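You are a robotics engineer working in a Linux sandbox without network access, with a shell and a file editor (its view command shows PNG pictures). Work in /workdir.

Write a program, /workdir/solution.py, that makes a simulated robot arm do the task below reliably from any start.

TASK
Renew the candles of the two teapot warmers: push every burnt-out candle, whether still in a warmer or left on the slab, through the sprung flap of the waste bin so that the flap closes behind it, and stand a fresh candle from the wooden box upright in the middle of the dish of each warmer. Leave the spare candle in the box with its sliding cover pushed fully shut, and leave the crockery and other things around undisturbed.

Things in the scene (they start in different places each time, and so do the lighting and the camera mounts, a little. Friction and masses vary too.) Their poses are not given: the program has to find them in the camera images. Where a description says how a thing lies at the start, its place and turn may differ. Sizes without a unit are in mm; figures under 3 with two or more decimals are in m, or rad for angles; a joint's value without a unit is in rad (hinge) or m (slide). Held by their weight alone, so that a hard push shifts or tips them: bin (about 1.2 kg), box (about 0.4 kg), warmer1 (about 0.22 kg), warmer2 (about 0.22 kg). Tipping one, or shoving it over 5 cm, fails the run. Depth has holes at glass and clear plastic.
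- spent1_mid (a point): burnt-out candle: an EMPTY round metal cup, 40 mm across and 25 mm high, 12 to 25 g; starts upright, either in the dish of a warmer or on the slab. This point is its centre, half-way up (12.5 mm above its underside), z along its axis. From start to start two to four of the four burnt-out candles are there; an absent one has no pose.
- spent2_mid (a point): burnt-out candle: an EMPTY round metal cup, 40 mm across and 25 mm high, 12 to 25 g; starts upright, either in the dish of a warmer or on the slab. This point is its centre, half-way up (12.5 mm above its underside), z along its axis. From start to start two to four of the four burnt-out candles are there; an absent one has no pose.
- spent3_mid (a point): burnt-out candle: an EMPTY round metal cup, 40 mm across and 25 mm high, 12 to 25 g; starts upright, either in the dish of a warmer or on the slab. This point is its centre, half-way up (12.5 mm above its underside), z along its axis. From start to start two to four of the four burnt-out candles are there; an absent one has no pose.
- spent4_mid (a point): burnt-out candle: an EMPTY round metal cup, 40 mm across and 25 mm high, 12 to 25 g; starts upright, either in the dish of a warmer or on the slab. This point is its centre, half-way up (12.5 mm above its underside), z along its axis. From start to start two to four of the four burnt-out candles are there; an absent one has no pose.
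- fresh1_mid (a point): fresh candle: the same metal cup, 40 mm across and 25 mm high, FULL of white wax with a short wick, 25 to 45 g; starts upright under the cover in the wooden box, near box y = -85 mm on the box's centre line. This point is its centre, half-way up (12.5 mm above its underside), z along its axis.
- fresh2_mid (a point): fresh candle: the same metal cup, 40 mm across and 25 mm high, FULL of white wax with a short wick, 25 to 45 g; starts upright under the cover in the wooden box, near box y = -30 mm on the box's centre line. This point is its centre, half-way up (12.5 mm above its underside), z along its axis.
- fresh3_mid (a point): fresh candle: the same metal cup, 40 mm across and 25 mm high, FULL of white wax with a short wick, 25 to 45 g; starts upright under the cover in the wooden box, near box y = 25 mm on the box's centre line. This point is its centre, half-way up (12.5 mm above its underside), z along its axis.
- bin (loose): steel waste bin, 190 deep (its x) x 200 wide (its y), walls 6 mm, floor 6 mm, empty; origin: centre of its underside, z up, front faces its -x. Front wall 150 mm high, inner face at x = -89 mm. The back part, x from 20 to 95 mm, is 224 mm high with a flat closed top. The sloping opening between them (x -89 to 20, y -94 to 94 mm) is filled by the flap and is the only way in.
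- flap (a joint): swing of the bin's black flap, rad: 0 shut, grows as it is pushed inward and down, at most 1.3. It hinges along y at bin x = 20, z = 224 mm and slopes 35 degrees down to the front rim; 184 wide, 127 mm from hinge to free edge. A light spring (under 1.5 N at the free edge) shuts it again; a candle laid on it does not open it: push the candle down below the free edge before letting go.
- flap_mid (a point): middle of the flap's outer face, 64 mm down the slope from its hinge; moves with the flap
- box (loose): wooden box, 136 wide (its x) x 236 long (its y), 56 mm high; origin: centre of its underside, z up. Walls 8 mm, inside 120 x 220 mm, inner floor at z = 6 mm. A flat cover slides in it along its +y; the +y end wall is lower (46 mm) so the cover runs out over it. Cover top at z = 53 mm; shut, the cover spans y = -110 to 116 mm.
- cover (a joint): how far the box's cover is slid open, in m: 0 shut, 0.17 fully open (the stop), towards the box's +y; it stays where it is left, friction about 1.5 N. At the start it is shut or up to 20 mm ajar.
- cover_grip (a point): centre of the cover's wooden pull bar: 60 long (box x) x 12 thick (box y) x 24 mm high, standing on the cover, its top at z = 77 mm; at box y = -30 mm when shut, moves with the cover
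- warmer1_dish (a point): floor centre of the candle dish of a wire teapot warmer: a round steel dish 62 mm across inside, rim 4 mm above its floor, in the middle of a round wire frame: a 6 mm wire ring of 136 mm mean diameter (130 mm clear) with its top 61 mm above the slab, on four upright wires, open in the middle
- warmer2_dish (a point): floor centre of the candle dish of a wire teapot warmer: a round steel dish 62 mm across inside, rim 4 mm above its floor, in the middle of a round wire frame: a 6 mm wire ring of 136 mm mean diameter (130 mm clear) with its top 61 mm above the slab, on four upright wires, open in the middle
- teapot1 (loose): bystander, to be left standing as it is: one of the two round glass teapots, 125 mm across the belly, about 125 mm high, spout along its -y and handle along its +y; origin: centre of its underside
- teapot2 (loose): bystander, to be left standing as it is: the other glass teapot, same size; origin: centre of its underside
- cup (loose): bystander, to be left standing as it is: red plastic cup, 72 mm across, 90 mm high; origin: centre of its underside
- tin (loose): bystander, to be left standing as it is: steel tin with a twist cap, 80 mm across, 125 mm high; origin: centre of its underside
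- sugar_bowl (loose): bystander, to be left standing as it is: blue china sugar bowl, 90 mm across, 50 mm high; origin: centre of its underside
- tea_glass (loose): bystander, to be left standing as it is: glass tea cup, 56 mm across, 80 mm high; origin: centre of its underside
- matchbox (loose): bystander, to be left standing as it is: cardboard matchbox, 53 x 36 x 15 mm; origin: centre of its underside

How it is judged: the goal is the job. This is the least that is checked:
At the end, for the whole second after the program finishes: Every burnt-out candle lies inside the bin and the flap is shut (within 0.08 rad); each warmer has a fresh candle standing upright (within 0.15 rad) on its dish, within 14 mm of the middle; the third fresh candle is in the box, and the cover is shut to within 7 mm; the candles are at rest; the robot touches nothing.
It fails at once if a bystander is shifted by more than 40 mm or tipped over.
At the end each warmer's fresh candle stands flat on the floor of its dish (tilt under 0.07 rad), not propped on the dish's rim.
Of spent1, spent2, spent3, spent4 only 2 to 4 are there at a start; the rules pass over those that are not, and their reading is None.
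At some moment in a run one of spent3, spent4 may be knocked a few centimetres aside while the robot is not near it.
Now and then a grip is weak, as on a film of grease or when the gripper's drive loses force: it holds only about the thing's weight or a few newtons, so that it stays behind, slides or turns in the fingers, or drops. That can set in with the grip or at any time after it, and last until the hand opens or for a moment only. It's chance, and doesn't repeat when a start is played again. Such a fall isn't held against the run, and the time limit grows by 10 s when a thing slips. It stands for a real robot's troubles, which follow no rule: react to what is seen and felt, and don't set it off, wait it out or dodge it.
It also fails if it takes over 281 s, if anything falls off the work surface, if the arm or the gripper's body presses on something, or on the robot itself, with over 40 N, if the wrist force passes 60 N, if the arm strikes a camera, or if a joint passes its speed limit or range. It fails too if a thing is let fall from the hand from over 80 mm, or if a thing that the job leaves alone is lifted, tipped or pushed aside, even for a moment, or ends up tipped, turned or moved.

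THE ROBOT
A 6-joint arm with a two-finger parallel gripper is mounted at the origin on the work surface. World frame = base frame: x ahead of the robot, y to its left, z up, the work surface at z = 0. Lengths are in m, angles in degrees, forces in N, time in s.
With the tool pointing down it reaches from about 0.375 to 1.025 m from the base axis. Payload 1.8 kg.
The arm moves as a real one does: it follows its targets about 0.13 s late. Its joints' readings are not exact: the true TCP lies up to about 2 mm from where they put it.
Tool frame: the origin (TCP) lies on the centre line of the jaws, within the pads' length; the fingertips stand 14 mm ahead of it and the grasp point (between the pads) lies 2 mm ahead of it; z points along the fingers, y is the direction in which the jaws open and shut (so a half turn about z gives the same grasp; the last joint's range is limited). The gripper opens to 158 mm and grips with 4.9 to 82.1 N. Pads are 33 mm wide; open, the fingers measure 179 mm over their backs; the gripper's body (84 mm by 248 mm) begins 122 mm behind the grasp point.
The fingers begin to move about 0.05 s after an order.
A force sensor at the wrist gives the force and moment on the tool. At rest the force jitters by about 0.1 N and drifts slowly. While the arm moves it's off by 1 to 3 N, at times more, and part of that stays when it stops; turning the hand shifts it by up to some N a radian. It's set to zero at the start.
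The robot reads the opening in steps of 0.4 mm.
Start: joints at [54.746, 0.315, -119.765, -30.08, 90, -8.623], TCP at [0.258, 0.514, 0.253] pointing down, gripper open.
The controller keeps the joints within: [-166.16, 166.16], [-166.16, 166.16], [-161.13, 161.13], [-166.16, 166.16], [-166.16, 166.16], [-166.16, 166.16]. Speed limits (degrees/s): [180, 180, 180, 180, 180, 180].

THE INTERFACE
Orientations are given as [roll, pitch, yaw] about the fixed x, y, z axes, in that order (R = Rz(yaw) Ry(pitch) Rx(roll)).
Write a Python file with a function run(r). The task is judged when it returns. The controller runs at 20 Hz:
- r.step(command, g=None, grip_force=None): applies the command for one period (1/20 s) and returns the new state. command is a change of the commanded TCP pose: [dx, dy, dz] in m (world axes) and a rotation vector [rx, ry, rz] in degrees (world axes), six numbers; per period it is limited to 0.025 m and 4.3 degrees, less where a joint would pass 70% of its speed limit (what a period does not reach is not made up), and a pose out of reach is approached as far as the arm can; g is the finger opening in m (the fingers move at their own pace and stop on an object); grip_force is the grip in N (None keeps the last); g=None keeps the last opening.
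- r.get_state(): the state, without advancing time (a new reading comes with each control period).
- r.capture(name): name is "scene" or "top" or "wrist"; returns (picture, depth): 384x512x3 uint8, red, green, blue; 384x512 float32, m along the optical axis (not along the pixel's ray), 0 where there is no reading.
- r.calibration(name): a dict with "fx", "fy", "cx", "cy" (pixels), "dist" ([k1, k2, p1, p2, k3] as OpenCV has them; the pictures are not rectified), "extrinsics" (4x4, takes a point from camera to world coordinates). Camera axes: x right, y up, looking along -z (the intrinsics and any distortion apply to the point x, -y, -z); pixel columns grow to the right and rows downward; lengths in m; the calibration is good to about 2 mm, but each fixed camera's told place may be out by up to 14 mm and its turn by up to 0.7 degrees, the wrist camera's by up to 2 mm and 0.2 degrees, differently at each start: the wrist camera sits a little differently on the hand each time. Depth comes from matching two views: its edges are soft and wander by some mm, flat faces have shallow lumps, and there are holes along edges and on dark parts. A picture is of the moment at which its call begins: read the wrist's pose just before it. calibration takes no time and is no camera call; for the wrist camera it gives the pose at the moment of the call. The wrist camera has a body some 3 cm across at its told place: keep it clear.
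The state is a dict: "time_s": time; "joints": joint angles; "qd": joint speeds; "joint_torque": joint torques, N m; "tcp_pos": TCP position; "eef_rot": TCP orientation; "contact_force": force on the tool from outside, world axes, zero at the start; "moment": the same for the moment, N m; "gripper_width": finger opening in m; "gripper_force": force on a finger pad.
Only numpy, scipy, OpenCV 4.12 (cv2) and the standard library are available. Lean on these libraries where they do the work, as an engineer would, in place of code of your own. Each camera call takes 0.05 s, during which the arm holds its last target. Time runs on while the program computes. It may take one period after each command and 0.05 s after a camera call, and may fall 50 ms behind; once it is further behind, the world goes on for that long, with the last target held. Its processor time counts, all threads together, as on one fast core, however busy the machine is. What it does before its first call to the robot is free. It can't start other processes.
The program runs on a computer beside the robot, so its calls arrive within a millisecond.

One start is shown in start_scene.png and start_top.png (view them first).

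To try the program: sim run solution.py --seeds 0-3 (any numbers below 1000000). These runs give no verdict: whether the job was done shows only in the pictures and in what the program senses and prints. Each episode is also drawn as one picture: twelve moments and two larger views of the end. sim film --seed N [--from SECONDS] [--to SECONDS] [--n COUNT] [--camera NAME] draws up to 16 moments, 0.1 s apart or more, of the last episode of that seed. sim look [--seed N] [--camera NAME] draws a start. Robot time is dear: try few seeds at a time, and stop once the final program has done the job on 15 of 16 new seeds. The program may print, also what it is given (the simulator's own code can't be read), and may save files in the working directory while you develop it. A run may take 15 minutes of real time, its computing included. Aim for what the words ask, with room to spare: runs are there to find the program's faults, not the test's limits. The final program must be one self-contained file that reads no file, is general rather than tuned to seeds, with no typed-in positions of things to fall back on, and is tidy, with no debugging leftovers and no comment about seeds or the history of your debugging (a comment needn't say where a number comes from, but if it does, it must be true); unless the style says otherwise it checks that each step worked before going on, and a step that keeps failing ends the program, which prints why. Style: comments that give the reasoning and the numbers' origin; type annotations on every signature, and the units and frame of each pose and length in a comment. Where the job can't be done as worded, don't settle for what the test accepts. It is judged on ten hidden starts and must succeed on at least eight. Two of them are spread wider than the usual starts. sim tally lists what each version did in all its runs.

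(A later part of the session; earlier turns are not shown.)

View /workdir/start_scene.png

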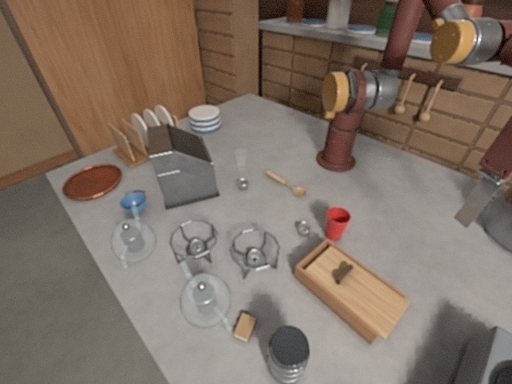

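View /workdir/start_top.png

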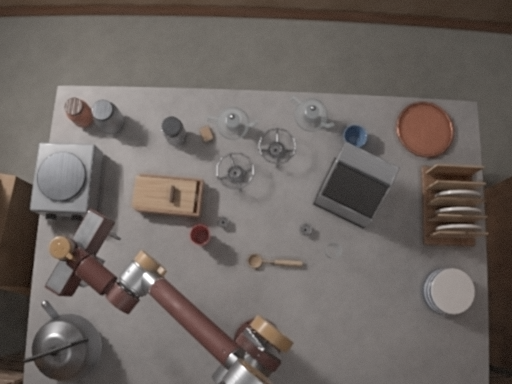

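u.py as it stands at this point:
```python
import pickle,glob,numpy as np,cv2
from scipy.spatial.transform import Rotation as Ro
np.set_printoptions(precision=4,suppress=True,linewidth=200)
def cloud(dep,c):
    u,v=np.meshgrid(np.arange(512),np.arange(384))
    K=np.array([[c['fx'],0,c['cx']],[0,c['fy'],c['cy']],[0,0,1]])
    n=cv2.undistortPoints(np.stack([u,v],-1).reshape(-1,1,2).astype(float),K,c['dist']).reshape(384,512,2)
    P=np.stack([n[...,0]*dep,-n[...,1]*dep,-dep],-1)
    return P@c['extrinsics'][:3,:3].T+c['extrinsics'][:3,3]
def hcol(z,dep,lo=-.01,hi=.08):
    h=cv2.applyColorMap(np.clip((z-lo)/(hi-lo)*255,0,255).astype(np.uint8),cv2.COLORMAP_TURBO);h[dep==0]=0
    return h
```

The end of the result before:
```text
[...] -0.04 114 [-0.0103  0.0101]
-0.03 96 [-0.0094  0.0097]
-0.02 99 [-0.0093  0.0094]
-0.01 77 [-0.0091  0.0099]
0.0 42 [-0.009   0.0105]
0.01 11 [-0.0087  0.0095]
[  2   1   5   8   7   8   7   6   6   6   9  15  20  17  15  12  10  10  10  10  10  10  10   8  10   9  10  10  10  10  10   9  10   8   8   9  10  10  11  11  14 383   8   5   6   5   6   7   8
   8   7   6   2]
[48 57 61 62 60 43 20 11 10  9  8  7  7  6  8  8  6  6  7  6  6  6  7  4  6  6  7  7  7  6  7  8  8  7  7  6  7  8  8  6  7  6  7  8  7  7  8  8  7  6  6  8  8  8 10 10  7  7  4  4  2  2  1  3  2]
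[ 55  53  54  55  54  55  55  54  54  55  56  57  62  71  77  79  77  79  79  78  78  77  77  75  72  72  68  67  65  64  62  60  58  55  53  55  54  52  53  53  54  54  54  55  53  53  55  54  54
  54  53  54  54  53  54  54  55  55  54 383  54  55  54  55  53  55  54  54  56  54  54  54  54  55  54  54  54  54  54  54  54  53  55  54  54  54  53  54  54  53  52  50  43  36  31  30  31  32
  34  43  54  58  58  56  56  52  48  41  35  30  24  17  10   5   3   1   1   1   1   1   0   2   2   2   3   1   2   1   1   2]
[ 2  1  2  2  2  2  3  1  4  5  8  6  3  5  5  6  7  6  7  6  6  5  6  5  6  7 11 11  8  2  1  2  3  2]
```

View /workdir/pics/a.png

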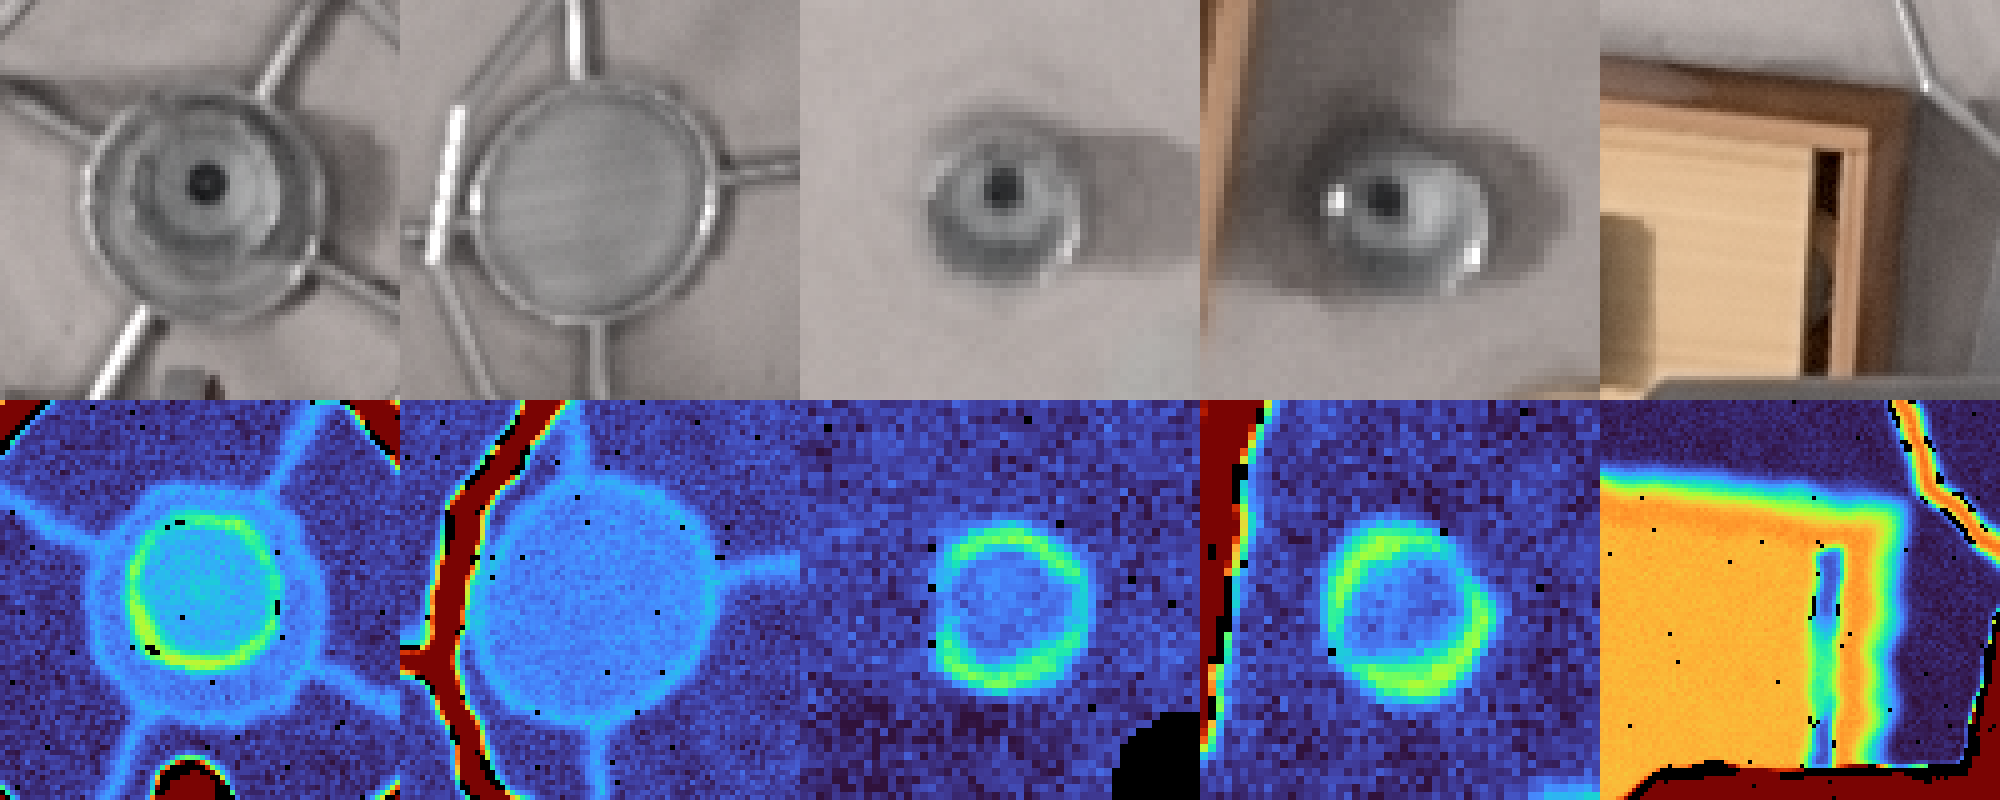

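```bash
cd /workdir; cat > surv2.py <<'E'
import numpy as np, pickle, os, time
from scipy.spatial.transform import Rotation as Ro
def run(r):
    np.set_printoptions(precision=4,suppress=True,linewidth=200)
    s=r.get_state()
    cp=s['tcp_pos'].copy(); cR=Ro.from_euler('xyz',s['eef_rot'],degrees=True)
    shots=[]
    def go(p,yaw,v=.4,g=0.):
        nonlocal cp,cR
        R=Ro.from_euler('xyz',[180,0,yaw],degrees=True)
        d=np.array(p)-cp; w=(R*cR.inv()).as_rotvec(degrees=True)
        n=int(max(np.linalg.norm(d)/v*1.5,np.linalg.norm(w)/70*1.5,.4)*20)
        t=np.linspace(0,1,n+1); u=np.diff(3*t**2-2*t**3)
        for k in u: s=r.step(np.r_[d*k,w*k],g=g)
        for i in range(6): s=r.step([0]*6)
        cp=np.array(p);cR=R
        c=r.calibration('wrist'); shots.append((r.get_state(),c,r.capture('wrist')))
    go([.258,.514,.33],63); shots.clear()
    for rad,b in [(.62,28),(.64,0),(.62,-28),(.44,-32),(.42,0),(.44,32)]:
        go([rad*np.cos(np.radians(b)),rad*np.sin(np.radians(b)),.33],b)
    n=f'data/v_{time.time_ns()}.pkl';print(n)
    pickle.dump(shots,open(n,'wb'))
E
sim run surv2.py --seeds 4-7 | grep -v drawn
cat > v4.py <<'E'
from u import *
sh=pickle.load(open(sorted(glob.glob('data/v_*'))[0],'rb'))
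ims=[im[:300,:,::-1] for s,c,(im,dep) in sh];hs=[hcol(cloud(dep,c)[...,2],dep,0,.24)[:300] for s,c,(im,dep) in sh]
cv2.imwrite('pics/a.png',np.vstack([np.hstack(ims[:3]),np.hstack(ims[3:]),np.hstack(hs[:3]),np.hstack(hs[3:])]))
E
python3 v4.py; python3 -c "import numpy,scipy;print(numpy.__version__,scipy.__version__)"
```

View /workdir/pics/a.png

```text
seed 4: ran (10.05 s)
  peaks (forces smoothed over 0.04 s; joint_speed as a share of its limit): {'wrist_N': 4.9, 'joint_speed': 0.32}
  printed:
    data/v_1799221849550252077.pkl
seed 5: ran (10.05 s)
  peaks (forces smoothed over 0.04 s; joint_speed as a share of its limit): {'wrist_N': 4.9, 'joint_speed': 0.32}
  printed:
    data/v_1799221849556474277.pkl
seed 6: ran (10.05 s)
  peaks (forces smoothed over 0.04 s; joint_speed as a share of its limit): {'wrist_N': 4.9, 'joint_speed': 0.32}
  printed:
    data/v_1799221849562224015.pkl
seed 7: ran (10.05 s)
  peaks (forces smoothed over 0.04 s; joint_speed as a share of its limit): {'wrist_N': 4.9, 'joint_speed': 0.32}
  printed:
    data/v_1799221849552124680.pkl
4 run
2.3.5 1.16.1
```

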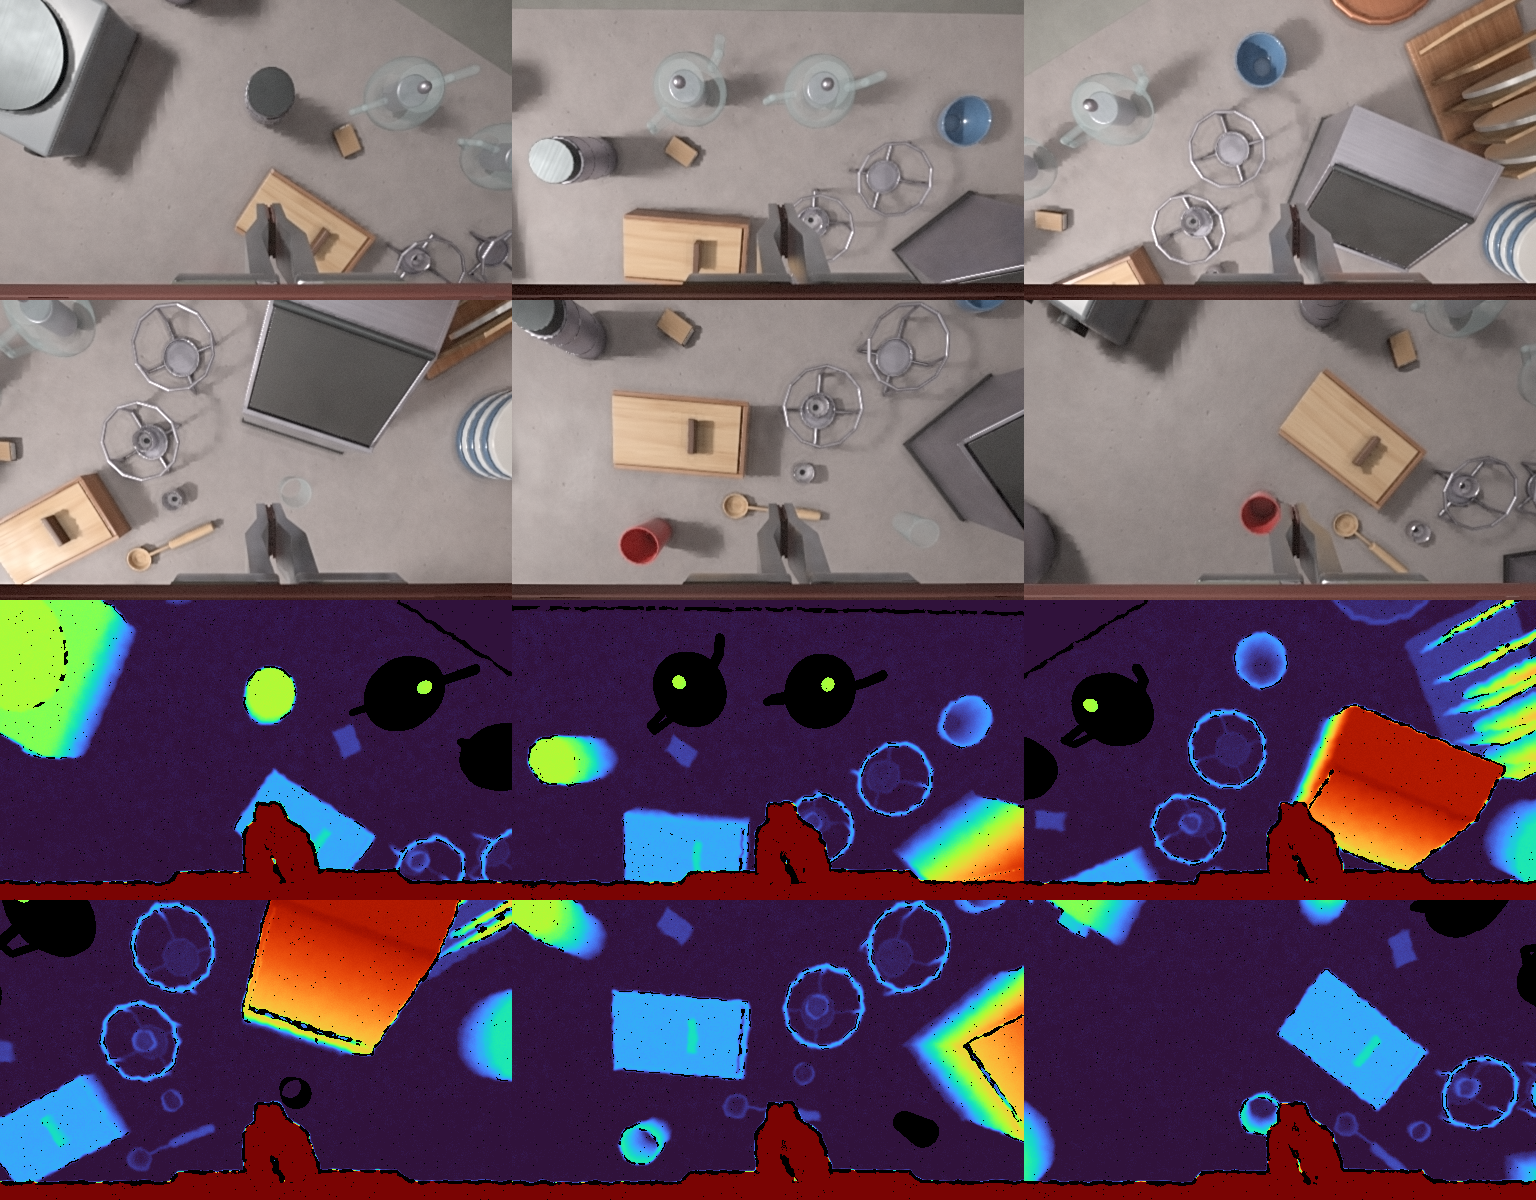

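```bash
cd /workdir; cat > p1.py <<'E'
"""Renew the candles of two teapot warmers.

The wrist camera surveys the slab and looks again from straight above before each action: the
fixed cameras' depth is too coarse for a 25 mm cup. Burnt-out candles go through the bin's flap,
the box is opened, a fresh candle is stood in each warmer and the box is shut. Every step is
checked by touch or by sight and tried again if it did not work.

Conventions: lengths in m, angles in degrees, forces in N, times in s. Positions are in the world
frame (z = 0 on the slab) unless a comment names another. A "pose" is the TCP's
[x, y, z, yaw, tilt]: the tool points down, its x axis (the camera's side) heads along yaw, and a
positive tilt swings the fingertips towards that heading, about the jaws' axis.
"""
from dataclasses import dataclass
from typing import Any, Callable

import cv2
import numpy as np
from scipy import ndimage
from scipy.optimize import least_squares
from scipy.spatial.transform import Rotation

Array = np.ndarray

# Sizes from the task description, m; box and bin figures are in their own frames.
CANDLE_RADIUS = 0.020
CANDLE_HEIGHT = 0.025
RING_RADIUS = 0.068            # centre line of a warmer's top wire
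RING_TOP = 0.061
BIN_HALF = np.array([0.095, 0.100])
BIN_TOP = 0.224
HINGE_X = 0.020
FLAP_SLOPE = np.tan(np.radians(35.0))
BOX_HALF = np.array([0.068, 0.118])
BOX_TOP = 0.056
BOX_FLOOR = 0.006
COVER_TOP = 0.053
BAR_SHUT_Y = -0.030
BAR_HALF_THICKNESS = 0.006
GLASS_TOP = 0.125              # the teapots, the tallest glass
FINGERTIP = 0.014              # ahead of the TCP
BODY_FACE = 0.120              # behind the TCP

DISH_FLOOR = 0.0045            # m above the slab, measured in wrist depth pictures
TALL = 0.046                   # m: above a candle lying on its side (0.040), below the box and rings

# Height maps: square cells over the arm's reach ahead of the base, indexed [x, y].
CELL = 0.002
MAP_ORIGIN = np.array([0.10, -0.80])
MAP_SHAPE = (500, 800)


class Failure(Exception):
    """A step cannot be done; the message says why."""


# ---------------------------------------------------------------------------------- geometry

def heading(angle: float) -> Array:
    """Horizontal unit vector at `angle` degrees from the world's x axis."""
    return np.array([np.cos(np.radians(angle)), np.sin(np.radians(angle))])


def bearing(xy: Array) -> float:
    """Direction of a horizontal vector, degrees from the world's x axis."""
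    return float(np.degrees(np.arctan2(xy[1], xy[0])))


def distance(a: Array, b: Array) -> float:
    """Horizontal distance between two points, m."""
    return float(np.linalg.norm(a[:2] - b[:2]))


def nearest_turn(angle: float, reference: float, period: float = 360.0) -> float:
    """`angle` plus the multiple of `period` that brings it nearest to `reference`, degrees."""
    return reference + (angle - reference + period / 2) % period - period / 2


def tool_rotation(yaw: float, tilt: float) -> Rotation:
    """Tool-to-world rotation for a pose's yaw and tilt, degrees."""
    return Rotation.from_euler("xyz", [180.0, -tilt, yaw], degrees=True)


@dataclass
class Frame:
    """The frame of a thing standing on the slab."""
    xy: Array    # origin, m, world
    yaw: float   # its x axis, degrees from the world's

    def axes(self) -> Array:
        """Rows: the frame's x and y axes in the world."""
        return np.array([heading(self.yaw), heading(self.yaw + 90.0)])

    def to_world(self, x: float, y: float) -> Array:
        """World xy of a point given in this frame, m."""
        return self.xy + np.array([x, y]) @ self.axes()

    def to_local(self, points: Array) -> Array:
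        """This frame's xy of world points, m."""
        return (points[..., :2] - self.xy) @ self.axes().T


def cell_of(points: Array) -> tuple[Array, Array]:
    """Map indices of world points (m); points off the map fall on its border."""
    index = np.floor((points[..., :2] - MAP_ORIGIN) / CELL).astype(int)
    return np.clip(index[..., 0], 0, MAP_SHAPE[0] - 1), np.clip(index[..., 1], 0, MAP_SHAPE[1] - 1)


def cell_centres(mask: Array) -> Array:
    """World xy (m) of the cells set in a map mask."""
    return MAP_ORIGIN + (np.argwhere(mask) + 0.5) * CELL


def disc(radius: float) -> Array:
    """Round structuring element for maps; radius in m."""
    size = 2 * round(radius / CELL) + 1
    return cv2.getStructuringElement(cv2.MORPH_ELLIPSE, (size, size))


def morph(mask: Array, operation: int, radius: float) -> Array:
    """An OpenCV morphological operation on a map mask with a disc of `radius` m."""
    return cv2.morphologyEx(mask.astype(np.uint8), operation, disc(radius)) > 0


def height_map(points: Array) -> Array:
    """Highest point (m) in each cell; 0 where there is none."""
    heights = np.zeros(MAP_SHAPE, np.float32)
    np.maximum.at(heights, cell_of(points), points[:, 2].astype(np.float32))
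    return heights


def clusters(points: Array, gap: float, least: int) -> list[Array]:
    """Indices of groups of at least `least` points lying more than about `gap` m apart in xy."""
    cells = cell_of(points)
    mask = np.zeros(MAP_SHAPE, bool)
    mask[cells] = True
    labels = ndimage.label(morph(mask, cv2.MORPH_DILATE, gap / 2))[0][cells]
    return [np.flatnonzero(labels == k) for k in np.flatnonzero(np.bincount(labels) >= least)]


def fit_circle(xy: Array, radius: float, guess: Array) -> Array:
    """Centre (m, world) of the circle of known radius through the points, ignoring strays."""
    return least_squares(lambda c: np.linalg.norm(xy - c, axis=1) - radius, guess,
                         loss="cauchy", f_scale=0.002).x


def fit_plane(points: Array, band: float) -> Array:
    """[a, b, c] of z = a x + b y + c (m), refitted to the points within `band` m of it."""
    design = np.c_[points[:, :2], np.ones(len(points))]
    keep = np.ones(len(points), bool)
    for _ in range(3):
        plane = np.linalg.lstsq(design[keep], points[keep, 2], rcond=None)[0]
        keep = np.abs(design @ plane - points[:, 2]) < band
    return plane


def extent(values: Array) -> Array:
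    """Lowest and highest value, without the outer 0.5 % that soft depth edges scatter."""
    return np.percentile(values, [0.5, 99.5])


# -------------------------------------------------------------------------------- perception

class View:
    """One wrist picture as world points, with the hand cut out and the slab levelled to z = 0."""

    def __init__(self, state: dict, calibration: dict, picture: Array, depth: Array) -> None:
        self.camera = np.asarray(calibration["extrinsics"])   # camera to world, m
        self.lens = np.array([[calibration["fx"], 0.0, calibration["cx"]],
                              [0.0, calibration["fy"], calibration["cy"]], [0.0, 0.0, 1.0]])
        rows, columns = np.indices(depth.shape, dtype=np.float32)
        pixels = np.stack([columns, rows], -1).reshape(-1, 1, 2)
        rays = cv2.undistortPoints(pixels, self.lens, np.asarray(calibration["dist"]))
        rays = rays.reshape(*depth.shape, 2)
        in_camera = np.stack([rays[..., 0], -rays[..., 1], -np.ones_like(depth)], -1)
        world = (in_camera * depth[..., None]) @ self.camera[:3, :3].T + self.camera[:3, 3]
        rotation = Rotation.from_euler("xyz", state["eef_rot"], degrees=True).as_matrix()
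        tool = (world - state["tcp_pos"]) @ rotation          # m, tool frame
        valid = depth > 0

        # The hand is whatever lies in a box round the fingers or behind the body's face; five
        # more pixels take in its blurred outline.
        fingers = ((np.abs(tool[..., 0]) < 0.03) & (tool[..., 2] < FINGERTIP + 0.012)
                   & (np.abs(tool[..., 1]) < state["gripper_width"] / 2 + 0.03))
        body = (tool[..., 2] < 0.015 - BODY_FACE) & (np.abs(tool[..., 0]) < 0.05)
        hand = cv2.morphologyEx((valid & (fingers | body)).astype(np.uint8), cv2.MORPH_OPEN,
                                np.ones((2, 2), np.uint8))
        self.hand = cv2.dilate(hand, np.ones((11, 11), np.uint8)) > 0
        # Glass leaves broad holes; those along edges are only two or three pixels wide.
        self.glass = cv2.morphologyEx((~valid).astype(np.uint8), cv2.MORPH_OPEN,
                                      np.ones((5, 5), np.uint8)) > 0

        # A pixel well behind its nearest neighbour and well before its farthest is a blend of
        # two surfaces and hangs in the air between them.
        block = np.ones((3, 3), np.uint8)
        nearest = cv2.erode(np.where(valid, depth, np.float32(9.0)), block)
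        blend = (depth - nearest > 0.010) & (cv2.dilate(depth, block) - depth > 0.010)
        keep = valid & ~self.hand & ~blend & (world[..., 2] > -0.02)
        self.points = world[keep]                             # m, world
        colours = picture[keep].astype(np.float32)

        # The slab is known to be z = 0, which takes out the camera's mounting error in height.
        slab = np.abs(self.points[:, 2]) < 0.008
        if slab.sum() < 2000:
            raise Failure("the wrist camera does not see the slab")
        plane = fit_plane(self.points[slab][::20], 0.002)
        self.points[:, 2] -= self.points[:, :2] @ plane[:2] + plane[2]
        # The slab is grey, so dividing by its colour takes out the colour of the light.
        self.colours = colours / np.median(colours[slab][::20], axis=0)
        self.heights = height_map(self.points)

    def pixel_of(self, points: Array) -> tuple[Array, Array, Array]:
        """Row, column and visibility of world points (m); this lens distorts under 2 pixels."""
        local = (points - self.camera[:3, 3]) @ self.camera[:3, :3] * [1.0, -1.0, -1.0]
        ahead = local[:, 2] > 0.01
        pixel = local[:, :2] / np.maximum(local[:, 2:], 0.01) * np.diag(self.lens)[:2]
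        column, row = np.rint(pixel + self.lens[:2, 2]).astype(int).T
        height, width = self.hand.shape
        inside = ahead & (row >= 0) & (row < height) & (column >= 0) & (column < width)
        row, column = np.clip(row, 0, height - 1), np.clip(column, 0, width - 1)
        return row, column, inside & ~self.hand[row, column]


def glass_map(views: list[View]) -> Array:
    """Height map (m) of glass: the space that is a depth hole in every view that shows it."""
    coarse = 2   # cells; 4 mm is fine enough for an obstacle
    shape = (MAP_SHAPE[0] // coarse, MAP_SHAPE[1] // coarse)
    xy = MAP_ORIGIN + (np.indices(shape).reshape(2, -1).T + 0.5) * CELL * coarse
    heights = np.zeros(len(xy), np.float32)
    for level in np.arange(0.02, GLASS_TOP, 0.02):
        left = np.arange(len(xy))
        holes = np.zeros(len(xy), int)
        for view in views:
            row, column, visible = view.pixel_of(np.c_[xy[left], np.full(len(left), level)])
            hole = visible & view.glass[row, column]
            holes[left] += hole
            left = left[hole | ~visible]
        heights[left[holes[left] > 0]] = min(level + 0.02, GLASS_TOP)
    return np.kron(heights.reshape(shape), np.ones((coarse, coarse), np.float32))


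def find_warmers(points: Array) -> list[Array]:
    """World xy (m) of wire rings: a circle of points at ring height with nothing inside it."""
    heights = height_map(points)
    wire = morph(np.abs(heights - (RING_TOP - 0.005)) < 0.010, cv2.MORPH_DILATE, CELL)
    reach = round(RING_RADIUS / CELL) + 2
    radius = np.hypot(*(np.indices((2 * reach + 1,) * 2) - reach)) * CELL
    circle = (np.abs(radius - RING_RADIUS + 0.001) < CELL).astype(np.float32)
    inside = (radius < RING_RADIUS - 0.015).astype(np.float32)
    score = (cv2.filter2D(wire.astype(np.float32), -1, circle / circle.sum())
             - 2 * cv2.filter2D((heights > TALL).astype(np.float32), -1, inside / inside.sum()))
    wire_xy = points[np.abs(points[:, 2] - (RING_TOP - 0.004)) < 0.008, :2]
    centres = []
    while score.max() > 0.6:
        peak = score == score.max()
        guess = cell_centres(peak)[0]
        near = np.abs(np.linalg.norm(wire_xy - guess, axis=1) - RING_RADIUS) < 0.010
        centres.append(fit_circle(wire_xy[near], RING_RADIUS - 0.001, guess))
        score[morph(peak, cv2.MORPH_DILATE, RING_RADIUS)] = 0.0
    return centres


def flap_height(x: Array) -> Array:
    """Height (m) of the shut flap at bin x (m)."""
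    return BIN_TOP - (HINGE_X - x) * FLAP_SLOPE


def find_bin(points: Array) -> Frame:
    """The bin's frame: its flap's slope gives the heading, its outline the place."""
    high = points[(points[:, 2] > 0.165) & (points[:, 2] < BIN_TOP + 0.010)]
    best = None
    for group in clusters(high, 0.004, 1500):
        part = high[group]
        slope, top = part[part[:, 2] < BIN_TOP - 0.012], part[part[:, 2] > BIN_TOP - 0.004]
        if len(slope) < 500 or len(top) < 500 or (best is not None and len(top) < best[0]):
            continue
        # The highest point of each cell well inside the outline leaves out the upright walls.
        heights = height_map(part)
        inner = morph(morph(heights > 0, cv2.MORPH_CLOSE, 0.004), cv2.MORPH_ERODE, 0.012)
        inner &= (heights > 0) & (heights < BIN_TOP - 0.012)
        if inner.sum() < 300:
            continue
        plane = fit_plane(np.c_[cell_centres(inner), heights[inner]], 0.004)
        if abs(np.linalg.norm(plane[:2]) - FLAP_SLOPE) < 0.1:
            best = len(top), Frame(np.median(top[:, :2], axis=0), bearing(plane[:2])), top
    if best is None:
        raise Failure("the bin is not to be seen")
    _, rough, top = best
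    local = rough.to_local(top)
    back, sides = extent(local[:, 0])[1], extent(local[:, 1])
    return Frame(rough.to_world(back - BIN_HALF[0], sides.mean()), rough.yaw)


def flap_is_clear(view: View, bin_frame: Frame) -> bool:
    """Whether the lower flap lies in its shut plane, with nothing on it or caught in it."""
    x, y = bin_frame.to_local(view.points).T
    on_flap = (x > -0.080) & (x < -0.020) & (np.abs(y) < 0.080) & (view.points[:, 2] > 0.08)
    if on_flap.sum() < 500:
        return False
    offset = view.points[on_flap, 2] - flap_height(x[on_flap])
    # A swing of 0.08 rad would lower this part of the flap by 8 mm.
    return bool(abs(np.median(offset)) < 0.006 and np.mean(offset > 0.012) < 0.01)


@dataclass
class Box:
    """The wooden box and its cover."""
    frame: Frame
    opening: float   # m, how far the cover is slid along the box's y


def is_wood(colours: Array) -> Array:
    """Which colours (red, green, blue, relative to the slab's) are warm like wood."""
    return colours[..., 0] > 1.25 * colours[..., 2]


def find_box(points: Array, colours: Array, expected: Box | None) -> Box:
    """The box from its top outline and its pull bar; `expected` is the last sighting, if any."""
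    level = points[(np.abs(points[:, 2] - BOX_TOP + 0.002) < 0.005) & is_wood(colours)]
    bar_level = points[(np.abs(points[:, 2] - 0.076) < 0.005) & is_wood(colours)]
    for group in clusters(level, 0.006, 2000):
        outline = cell_centres(height_map(level[group]) > 0)
        centre, size, angle = cv2.minAreaRect(outline.astype(np.float32))
        if abs(min(size) - 2 * BOX_HALF[0]) > 0.02 or max(size) < 2 * BOX_HALF[1] - 0.02:
            continue
        frame = Frame(np.array(centre), angle if size[0] < size[1] else angle + 90.0)
        local = frame.to_local(bar_level)
        bar = bar_level[(np.abs(local[:, 0]) < 0.04) & (np.abs(local[:, 1]) < max(size) / 2)]
        if len(bar) < 30:
            continue
        # At the start the bar lies in the box's -y half; later the box has hardly turned.
        if expected is not None:
            frame.yaw = nearest_turn(frame.yaw, expected.frame.yaw, 180.0)
        elif np.median(frame.to_local(bar)[:, 1]) > 0:
            frame.yaw += 180.0
        frame = square_up(frame, outline)
        local = frame.to_local(outline)
        end = np.percentile(local[:, 1], 0.3)
        body = local[local[:, 1] < end + 2 * BOX_HALF[1] - 0.01]
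        frame = Frame(frame.to_world(extent(body[:, 0]).mean(), end + BOX_HALF[1]), frame.yaw)
        return Box(frame, float(np.median(frame.to_local(bar)[:, 1])) - BAR_SHUT_Y)
    raise Failure("the wooden box is not to be seen")


def square_up(frame: Frame, outline: Array) -> Frame:
    """Turn a rough box frame to the line midway between the long sides of its outline (m)."""
    x, y = frame.to_local(outline).T
    strips = y.min() + np.arange(0.02, 2 * BOX_HALF[1] - 0.02, 0.01)
    pairs = [(start, x[(y >= start) & (y < start + 0.01)]) for start in strips]
    middles = np.array([(start, extent(across).mean()) for start, across in pairs if len(across)])
    return Frame(frame.xy, frame.yaw - np.degrees(np.arctan(theilslopes(middles[:, 1], middles[:, 0])[0])))


@dataclass
class Candle:
    """A candle as one view shows it."""
    xy: Array      # centre, m, world
    floor: float   # m, height of what it rests on
    kind: str      # "empty" or "full" (both upright), "upturned" or "lying"
    axis: float    # degrees from the world's x axis; meaningful for a lying candle only


def find_candles(view: View, floors: Array, blocked: Array) -> list[Candle]:
    """Grey or white things of a candle's size.

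    `floors` maps the height (m) of what a candle would rest on; `blocked` masks the cells of
    tall things, whose blurred feet would join up with a candle beside them.
    """
    cells = cell_of(view.points)
    rise = view.points[:, 2] - floors[cells]
    blocked = morph(blocked | (view.heights - floors > TALL), cv2.MORPH_DILATE, 0.004)
    raised = np.flatnonzero((rise > 0.006) & ~blocked[cells])
    candles = []
    for group in clusters(view.points[raised], 0.006, 50):
        members = raised[group]
        members = members[rise[members] > min(0.4 * np.percentile(rise[members], 90), 0.018)]
        xy, up = view.points[members, :2], rise[members]
        centre, size, angle = cv2.minAreaRect(xy.astype(np.float32))
        colour = np.median(view.colours[members], axis=0)
        top = np.percentile(up, 95)
        if not (0.032 < max(size) < 0.056 and min(size) > 0.020 and top > 0.011
                and colour.max() < 1.25 * colour.min()):
            continue
        centre = np.array(centre, float)
        middle = np.linalg.norm(view.points[:, :2] - centre, axis=1) < 0.011
        if middle.sum() < 15:
            continue
        core = np.median(rise[middle])
        axis = 0.0
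        if core < 0.008:
            kind, centre = "empty", fit_circle(xy, CANDLE_RADIUS - 0.001, centre)
        elif core > CANDLE_HEIGHT + 0.007:
            # Its curved side falls away across the axis, so the high part is longest along it
            # only near the very top; the slope there shows the direction better.
            kind, axis = "lying", ridge_direction(xy[up > 0.024] - centre, up[up > 0.024])
        elif core > CANDLE_HEIGHT - 0.006:
            lid = np.abs(up - core) < 0.004
            centre = np.array(cv2.minEnclosingCircle(xy[lid].astype(np.float32))[0], float)
            kind = "full"
        else:
            continue
        candles.append(Candle(centre, float(floors[cell_of(centre)]), kind, axis))
    return candles


def ridge_direction(xy: Array, z: Array) -> float:
    """Direction (degrees) in which a fitted quadric z(x, y) is flattest; lengths in m."""
    x, y = xy.T
    k = np.linalg.lstsq(np.c_[x * x, x * y, y * y, x, y, np.ones(len(x))], z, rcond=None)[0]
    return bearing(np.linalg.eigh([[2 * k[0], k[1]], [k[1], 2 * k[2]]])[1][:, 1])
E
sed -i 's/^from scipy.spatial.transform import Rotation/&\nfrom scipy.stats import theilslopes/' p1.py
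cat > t1.py <<'E'
from u import *
import p1,time
from p1 import *
out=[]
for f in sorted(glob.glob('data/v_*')):
    sh=pickle.load(open(f,'rb'));t=time.process_time()
    V=[View(s,c,*x) for s,c,x in sh];print('views',time.process_time()-t)
    P=np.vstack([v.points for v in V]);C=np.vstack([v.colours for v in V])
    G=glass_map(V);print('glass',time.process_time()-t)
    W=find_warmers(P);B=find_bin(P);X=find_box(P,C,None);print(W,B,X,time.process_time()-t)
    H=np.maximum(height_map(P),G)
    fl=np.zeros(MAP_SHAPE,np.float32)
    allxy=cell_centres(np.ones(MAP_SHAPE,bool)).reshape(*MAP_SHAPE,2)
    for w in W: fl[np.linalg.norm(allxy-w,axis=-1)<.07]=DISH_FLOOR
    im=hcol(H,H+1,0,.14)
    for v in V:
        cs=find_candles(v,fl,(H>TALL)&(G==0));print('  ',[(c.xy.round(3),c.kind) for c in cs])
        for c in cs: cv2.circle(im,tuple(int(a) for a in cell_of(c.xy)[::-1]),14,(255,255,255),1)
        for fn in (lambda:find_warmers(v.points),lambda:(find_bin(v.points),flap_is_clear(v,B)),lambda:find_box(v.points,v.colours,None)):
            try: print('       ',fn())
            except Failure: pass
    print('knob',np.percentile(P[(G[cell_of(P)]>.1)&(P[:,2]>.1)&(P[:,2]<.15),2],[50,90,99]))
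    L=B.to_local(P);m=(abs(L[:,1])<.11)&(abs(L[:,0])<.11)&(P[:,2]>.14)
    print('bin ext',extent(L[m,0]),extent(L[m,1]))
    for yy in (0,.097):print([round(1000*float(np.percentile(P[m&(abs(L[:,0]-x)<.001)&(abs(abs(L[:,1])-yy)<.003),2],70)-flap_height(x))) for x in np.arange(-.085,.04,.01)])
    out.append(im[::-1,::-1])
cv2.imwrite('pics/a.png',np.vstack([np.hstack(out[:2]),np.hstack(out[2:4])]))
E
OMP_NUM_THREADS=1 python3 t1.py
```

View /workdir/pics/a.png

```text
views 0.21661496800000002
glass 0.37142920700000004
[array([ 0.5526, -0.0835])] Frame(xy=array([ 0.4751, -0.397 ]), yaw=-48.672557903479714) Box(frame=Frame(xy=array([0.5049, 0.1671]), yaw=np.float64(355.09924342742784)), opening=0.007315643656743878) 0.49898532400000006
   []
        []
        Box(frame=Frame(xy=array([0.5056, 0.1768]), yaw=np.float64(347.2425667391386)), opening=0.003832754961603159)
   []
        [array([ 0.6476, -0.2227])]
        Box(frame=Frame(xy=array([0.5173, 0.1723]), yaw=np.float64(361.39307564762385)), opening=0.0025275992922534282)
   [(array([ 0.561, -0.078]), 'empty')]
        [array([ 0.6501, -0.2217]), array([ 0.5551, -0.0812])]
        (Frame(xy=array([ 0.476 , -0.3969]), yaw=-48.44421967507306), True)
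   [(array([ 0.436, -0.056]), 'empty'), (array([ 0.56, -0.08]), 'empty')]
        [array([ 0.5549, -0.0833])]
        (Frame(xy=array([ 0.463, -0.389]), yaw=-49.34678396680049), True)
   [(array([ 0.433, -0.058]), 'empty'), (array([ 0.559, -0.08 ]), 'empty')]
        [array([ 0.5518, -0.0845]), array([ 0.6493, -0.2239])]
        Box(frame=Frame(xy=array([0.5047, 0.1698]), yaw=np.float64(354.71088338180425)), opening=0.002880232688940859)
   [(array([ 0.434, -0.056]), 'empty')]
        [array([ 0.5504, -0.0847])]
        Box(frame=Frame(xy=array([0.5026, 0.1721]), yaw=np.float64(354.8609799862405)), opening=0.004520265146984941)
knob [0.1178 0.1211 0.1232]
bin ext [-0.0931  0.0952] [-0.0991  0.1025]
[-3, 1, 1, -1, -1, -1, 0, -1, -1, -1, -1, 1, -11]
[-2, -4, -5, -3, -4, -4, -5, -4, -6, -5, -4, -5, -13]
views 0.1984236290000001
glass 0.3428499650000001
[array([ 0.5504, -0.0929])] Frame(xy=array([ 0.4399, -0.4282]), yaw=-44.157332261839805) Box(frame=Frame(xy=array([0.4839, 0.2952]), yaw=np.float64(4.740852114005391)), opening=0.004336353577570333) 0.4485790970000001
   []
        []
   [(array([ 0.556, -0.089]), 'empty')]
        [array([ 0.5946, -0.2646])]
        Box(frame=Frame(xy=array([0.4956, 0.3021]), yaw=np.float64(3.133815158464999)), opening=-0.0009660182811390382)
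   [(array([ 0.56, -0.09]), 'empty')]
        [array([ 0.5967, -0.2648]), array([ 0.553 , -0.0914])]
        (Frame(xy=array([ 0.4412, -0.4276]), yaw=-44.150987843352866), True)
   [(array([ 0.384, -0.188]), 'empty'), (array([0.407, 0.121]), 'empty'), (array([ 0.56 , -0.092]), 'empty')]
        [array([ 0.5968, -0.2662]), array([ 0.5521, -0.0929])]
        (Frame(xy=array([ 0.4305, -0.4213]), yaw=-44.15765875011781), True)
   [(array([ 0.383, -0.189]), 'empty'), (array([0.402, 0.124]), 'empty'), (array([ 0.557, -0.092]), 'empty')]
        [array([ 0.5954, -0.266 ]), array([ 0.5498, -0.0938])]
        Box(frame=Frame(xy=array([0.4857, 0.2991]), yaw=np.float64(2.633660802318715)), opening=-0.001708076815791812)
   [(array([0.4  , 0.123]), 'empty')]
        [array([ 0.5481, -0.0945])]
        Box(frame=Frame(xy=array([0.4812, 0.3021]), yaw=np.float64(3.8240344894257126)), opening=4.069824240843234e-05)
knob [0.1184 0.1212 0.1233]
bin ext [-0.0921  0.0953] [-0.0994  0.1016]
[-1, -2, -2, 0, -1, -1, -2, -1, -2, -1, -1, 0, -11]
[-2, -5, -5, -5, -7, -10, -5, -4, -8, -4, -5, -5, -12]
views 0.19131194099999993
glass 0.3313002530000002
[array([0.5522, 0.0604])] Frame(xy=array([ 0.4432, -0.4012]), yaw=-41.85549144088839) Box(frame=Frame(xy=array([0.4047, 0.3401]), yaw=np.float64(353.457273091405)), opening=0.011386163322190737) 0.4383263460000002
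   [(array([0.548, 0.061]), 'empty')]
        [array([0.5484, 0.0593])]
        Box(frame=Frame(xy=array([0.4071, 0.3735]), yaw=np.float64(355.3934747474953)), opening=-0.01866160131631063)
   [(array([0.549, 0.063]), 'empty')]
        [array([ 0.5672, -0.2447]), array([0.5513, 0.0624])]
   []
        [array([ 0.5706, -0.2437]), array([0.5551, 0.0632])]
        (Frame(xy=array([ 0.4451, -0.3999]), yaw=-42.46770390255594), True)
   [(array([ 0.376, -0.199]), 'empty'), (array([0.553, 0.059]), 'empty')]
        [array([ 0.5708, -0.2472]), array([0.5552, 0.06  ])]
        (Frame(xy=array([ 0.4399, -0.4003]), yaw=-42.15870068022837), True)
   [(array([ 0.375, -0.199]), 'empty'), (array([0.551, 0.061]), 'empty')]
        [array([ 0.569 , -0.2472]), array([0.5525, 0.06  ])]
        Box(frame=Frame(xy=array([0.406 , 0.3415]), yaw=np.float64(353.2839265142641)), opening=0.007976481509078405)
   [(array([0.55 , 0.059]), 'empty')]
        [array([0.5503, 0.0591])]
        Box(frame=Frame(xy=array([0.4022, 0.3444]), yaw=np.float64(353.0512220549832)), opening=0.006615874708425215)
knob [0.1175 0.1215 0.1232]
bin ext [-0.0916  0.0953] [-0.0994  0.1021]
[-2, 1, 0, 1, 0, -1, 1, 0, 1, -1, 0, 2, -10]
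[-2, -3, -4, -4, -5, -4, -3, -9, -9, -4, -6, -7, -12]
views 0.184493303
glass 0.32474791499999967
[array([0.5131, 0.0654])] Frame(xy=array([ 0.4505, -0.424 ]), yaw=-38.90015176785856) Box(frame=Frame(xy=array([0.4646, 0.3125]), yaw=np.float64(357.6171997375909)), opening=0.0019777398422833603) 0.43222642899999997
   [(array([0.506, 0.059]), 'empty')]
        [array([ 0.6659, -0.0489]), array([0.5107, 0.0618])]
   [(array([0.506, 0.061]), 'empty')]
        [array([ 0.6666, -0.0437])]
   []
        [array([ 0.671 , -0.0392])]
        (Frame(xy=array([ 0.4511, -0.424 ]), yaw=-38.92415661404736), True)
   [(array([0.404, 0.139]), 'empty'), (array([ 0.411, -0.184]), 'empty')]
        [array([ 0.6729, -0.0424]), array([0.5166, 0.0696])]
        (Frame(xy=array([ 0.4301, -0.4083]), yaw=-39.185234201770065), True)
   [(array([0.4  , 0.139]), 'empty'), (array([ 0.409, -0.187]), 'empty')]
        [array([0.5129, 0.0656]), array([ 0.6702, -0.0454])]
        Box(frame=Frame(xy=array([0.4652, 0.3128]), yaw=np.float64(356.95062890008086)), opening=-2.0177999617166514e-05)
   [(array([0.4  , 0.133]), 'empty'), (array([0.509, 0.057]), 'empty')]
        [array([0.5122, 0.061 ]), array([ 0.668, -0.049])]
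        Box(frame=Frame(xy=array([0.4637, 0.3137]), yaw=np.float64(357.1171416523404)), opening=0.0009800780800188584)
knob [0.1186 0.1225 0.1247]
bin ext [-0.091  0.095] [-0.1002  0.1013]
[0, 3, 2, 2, 2, 2, 2, 2, 2, 1, 2, 3, -8]
[0, -3, -3, -3, -2, -5, -16, -19, -14, -7, -5, -4, -10]
```

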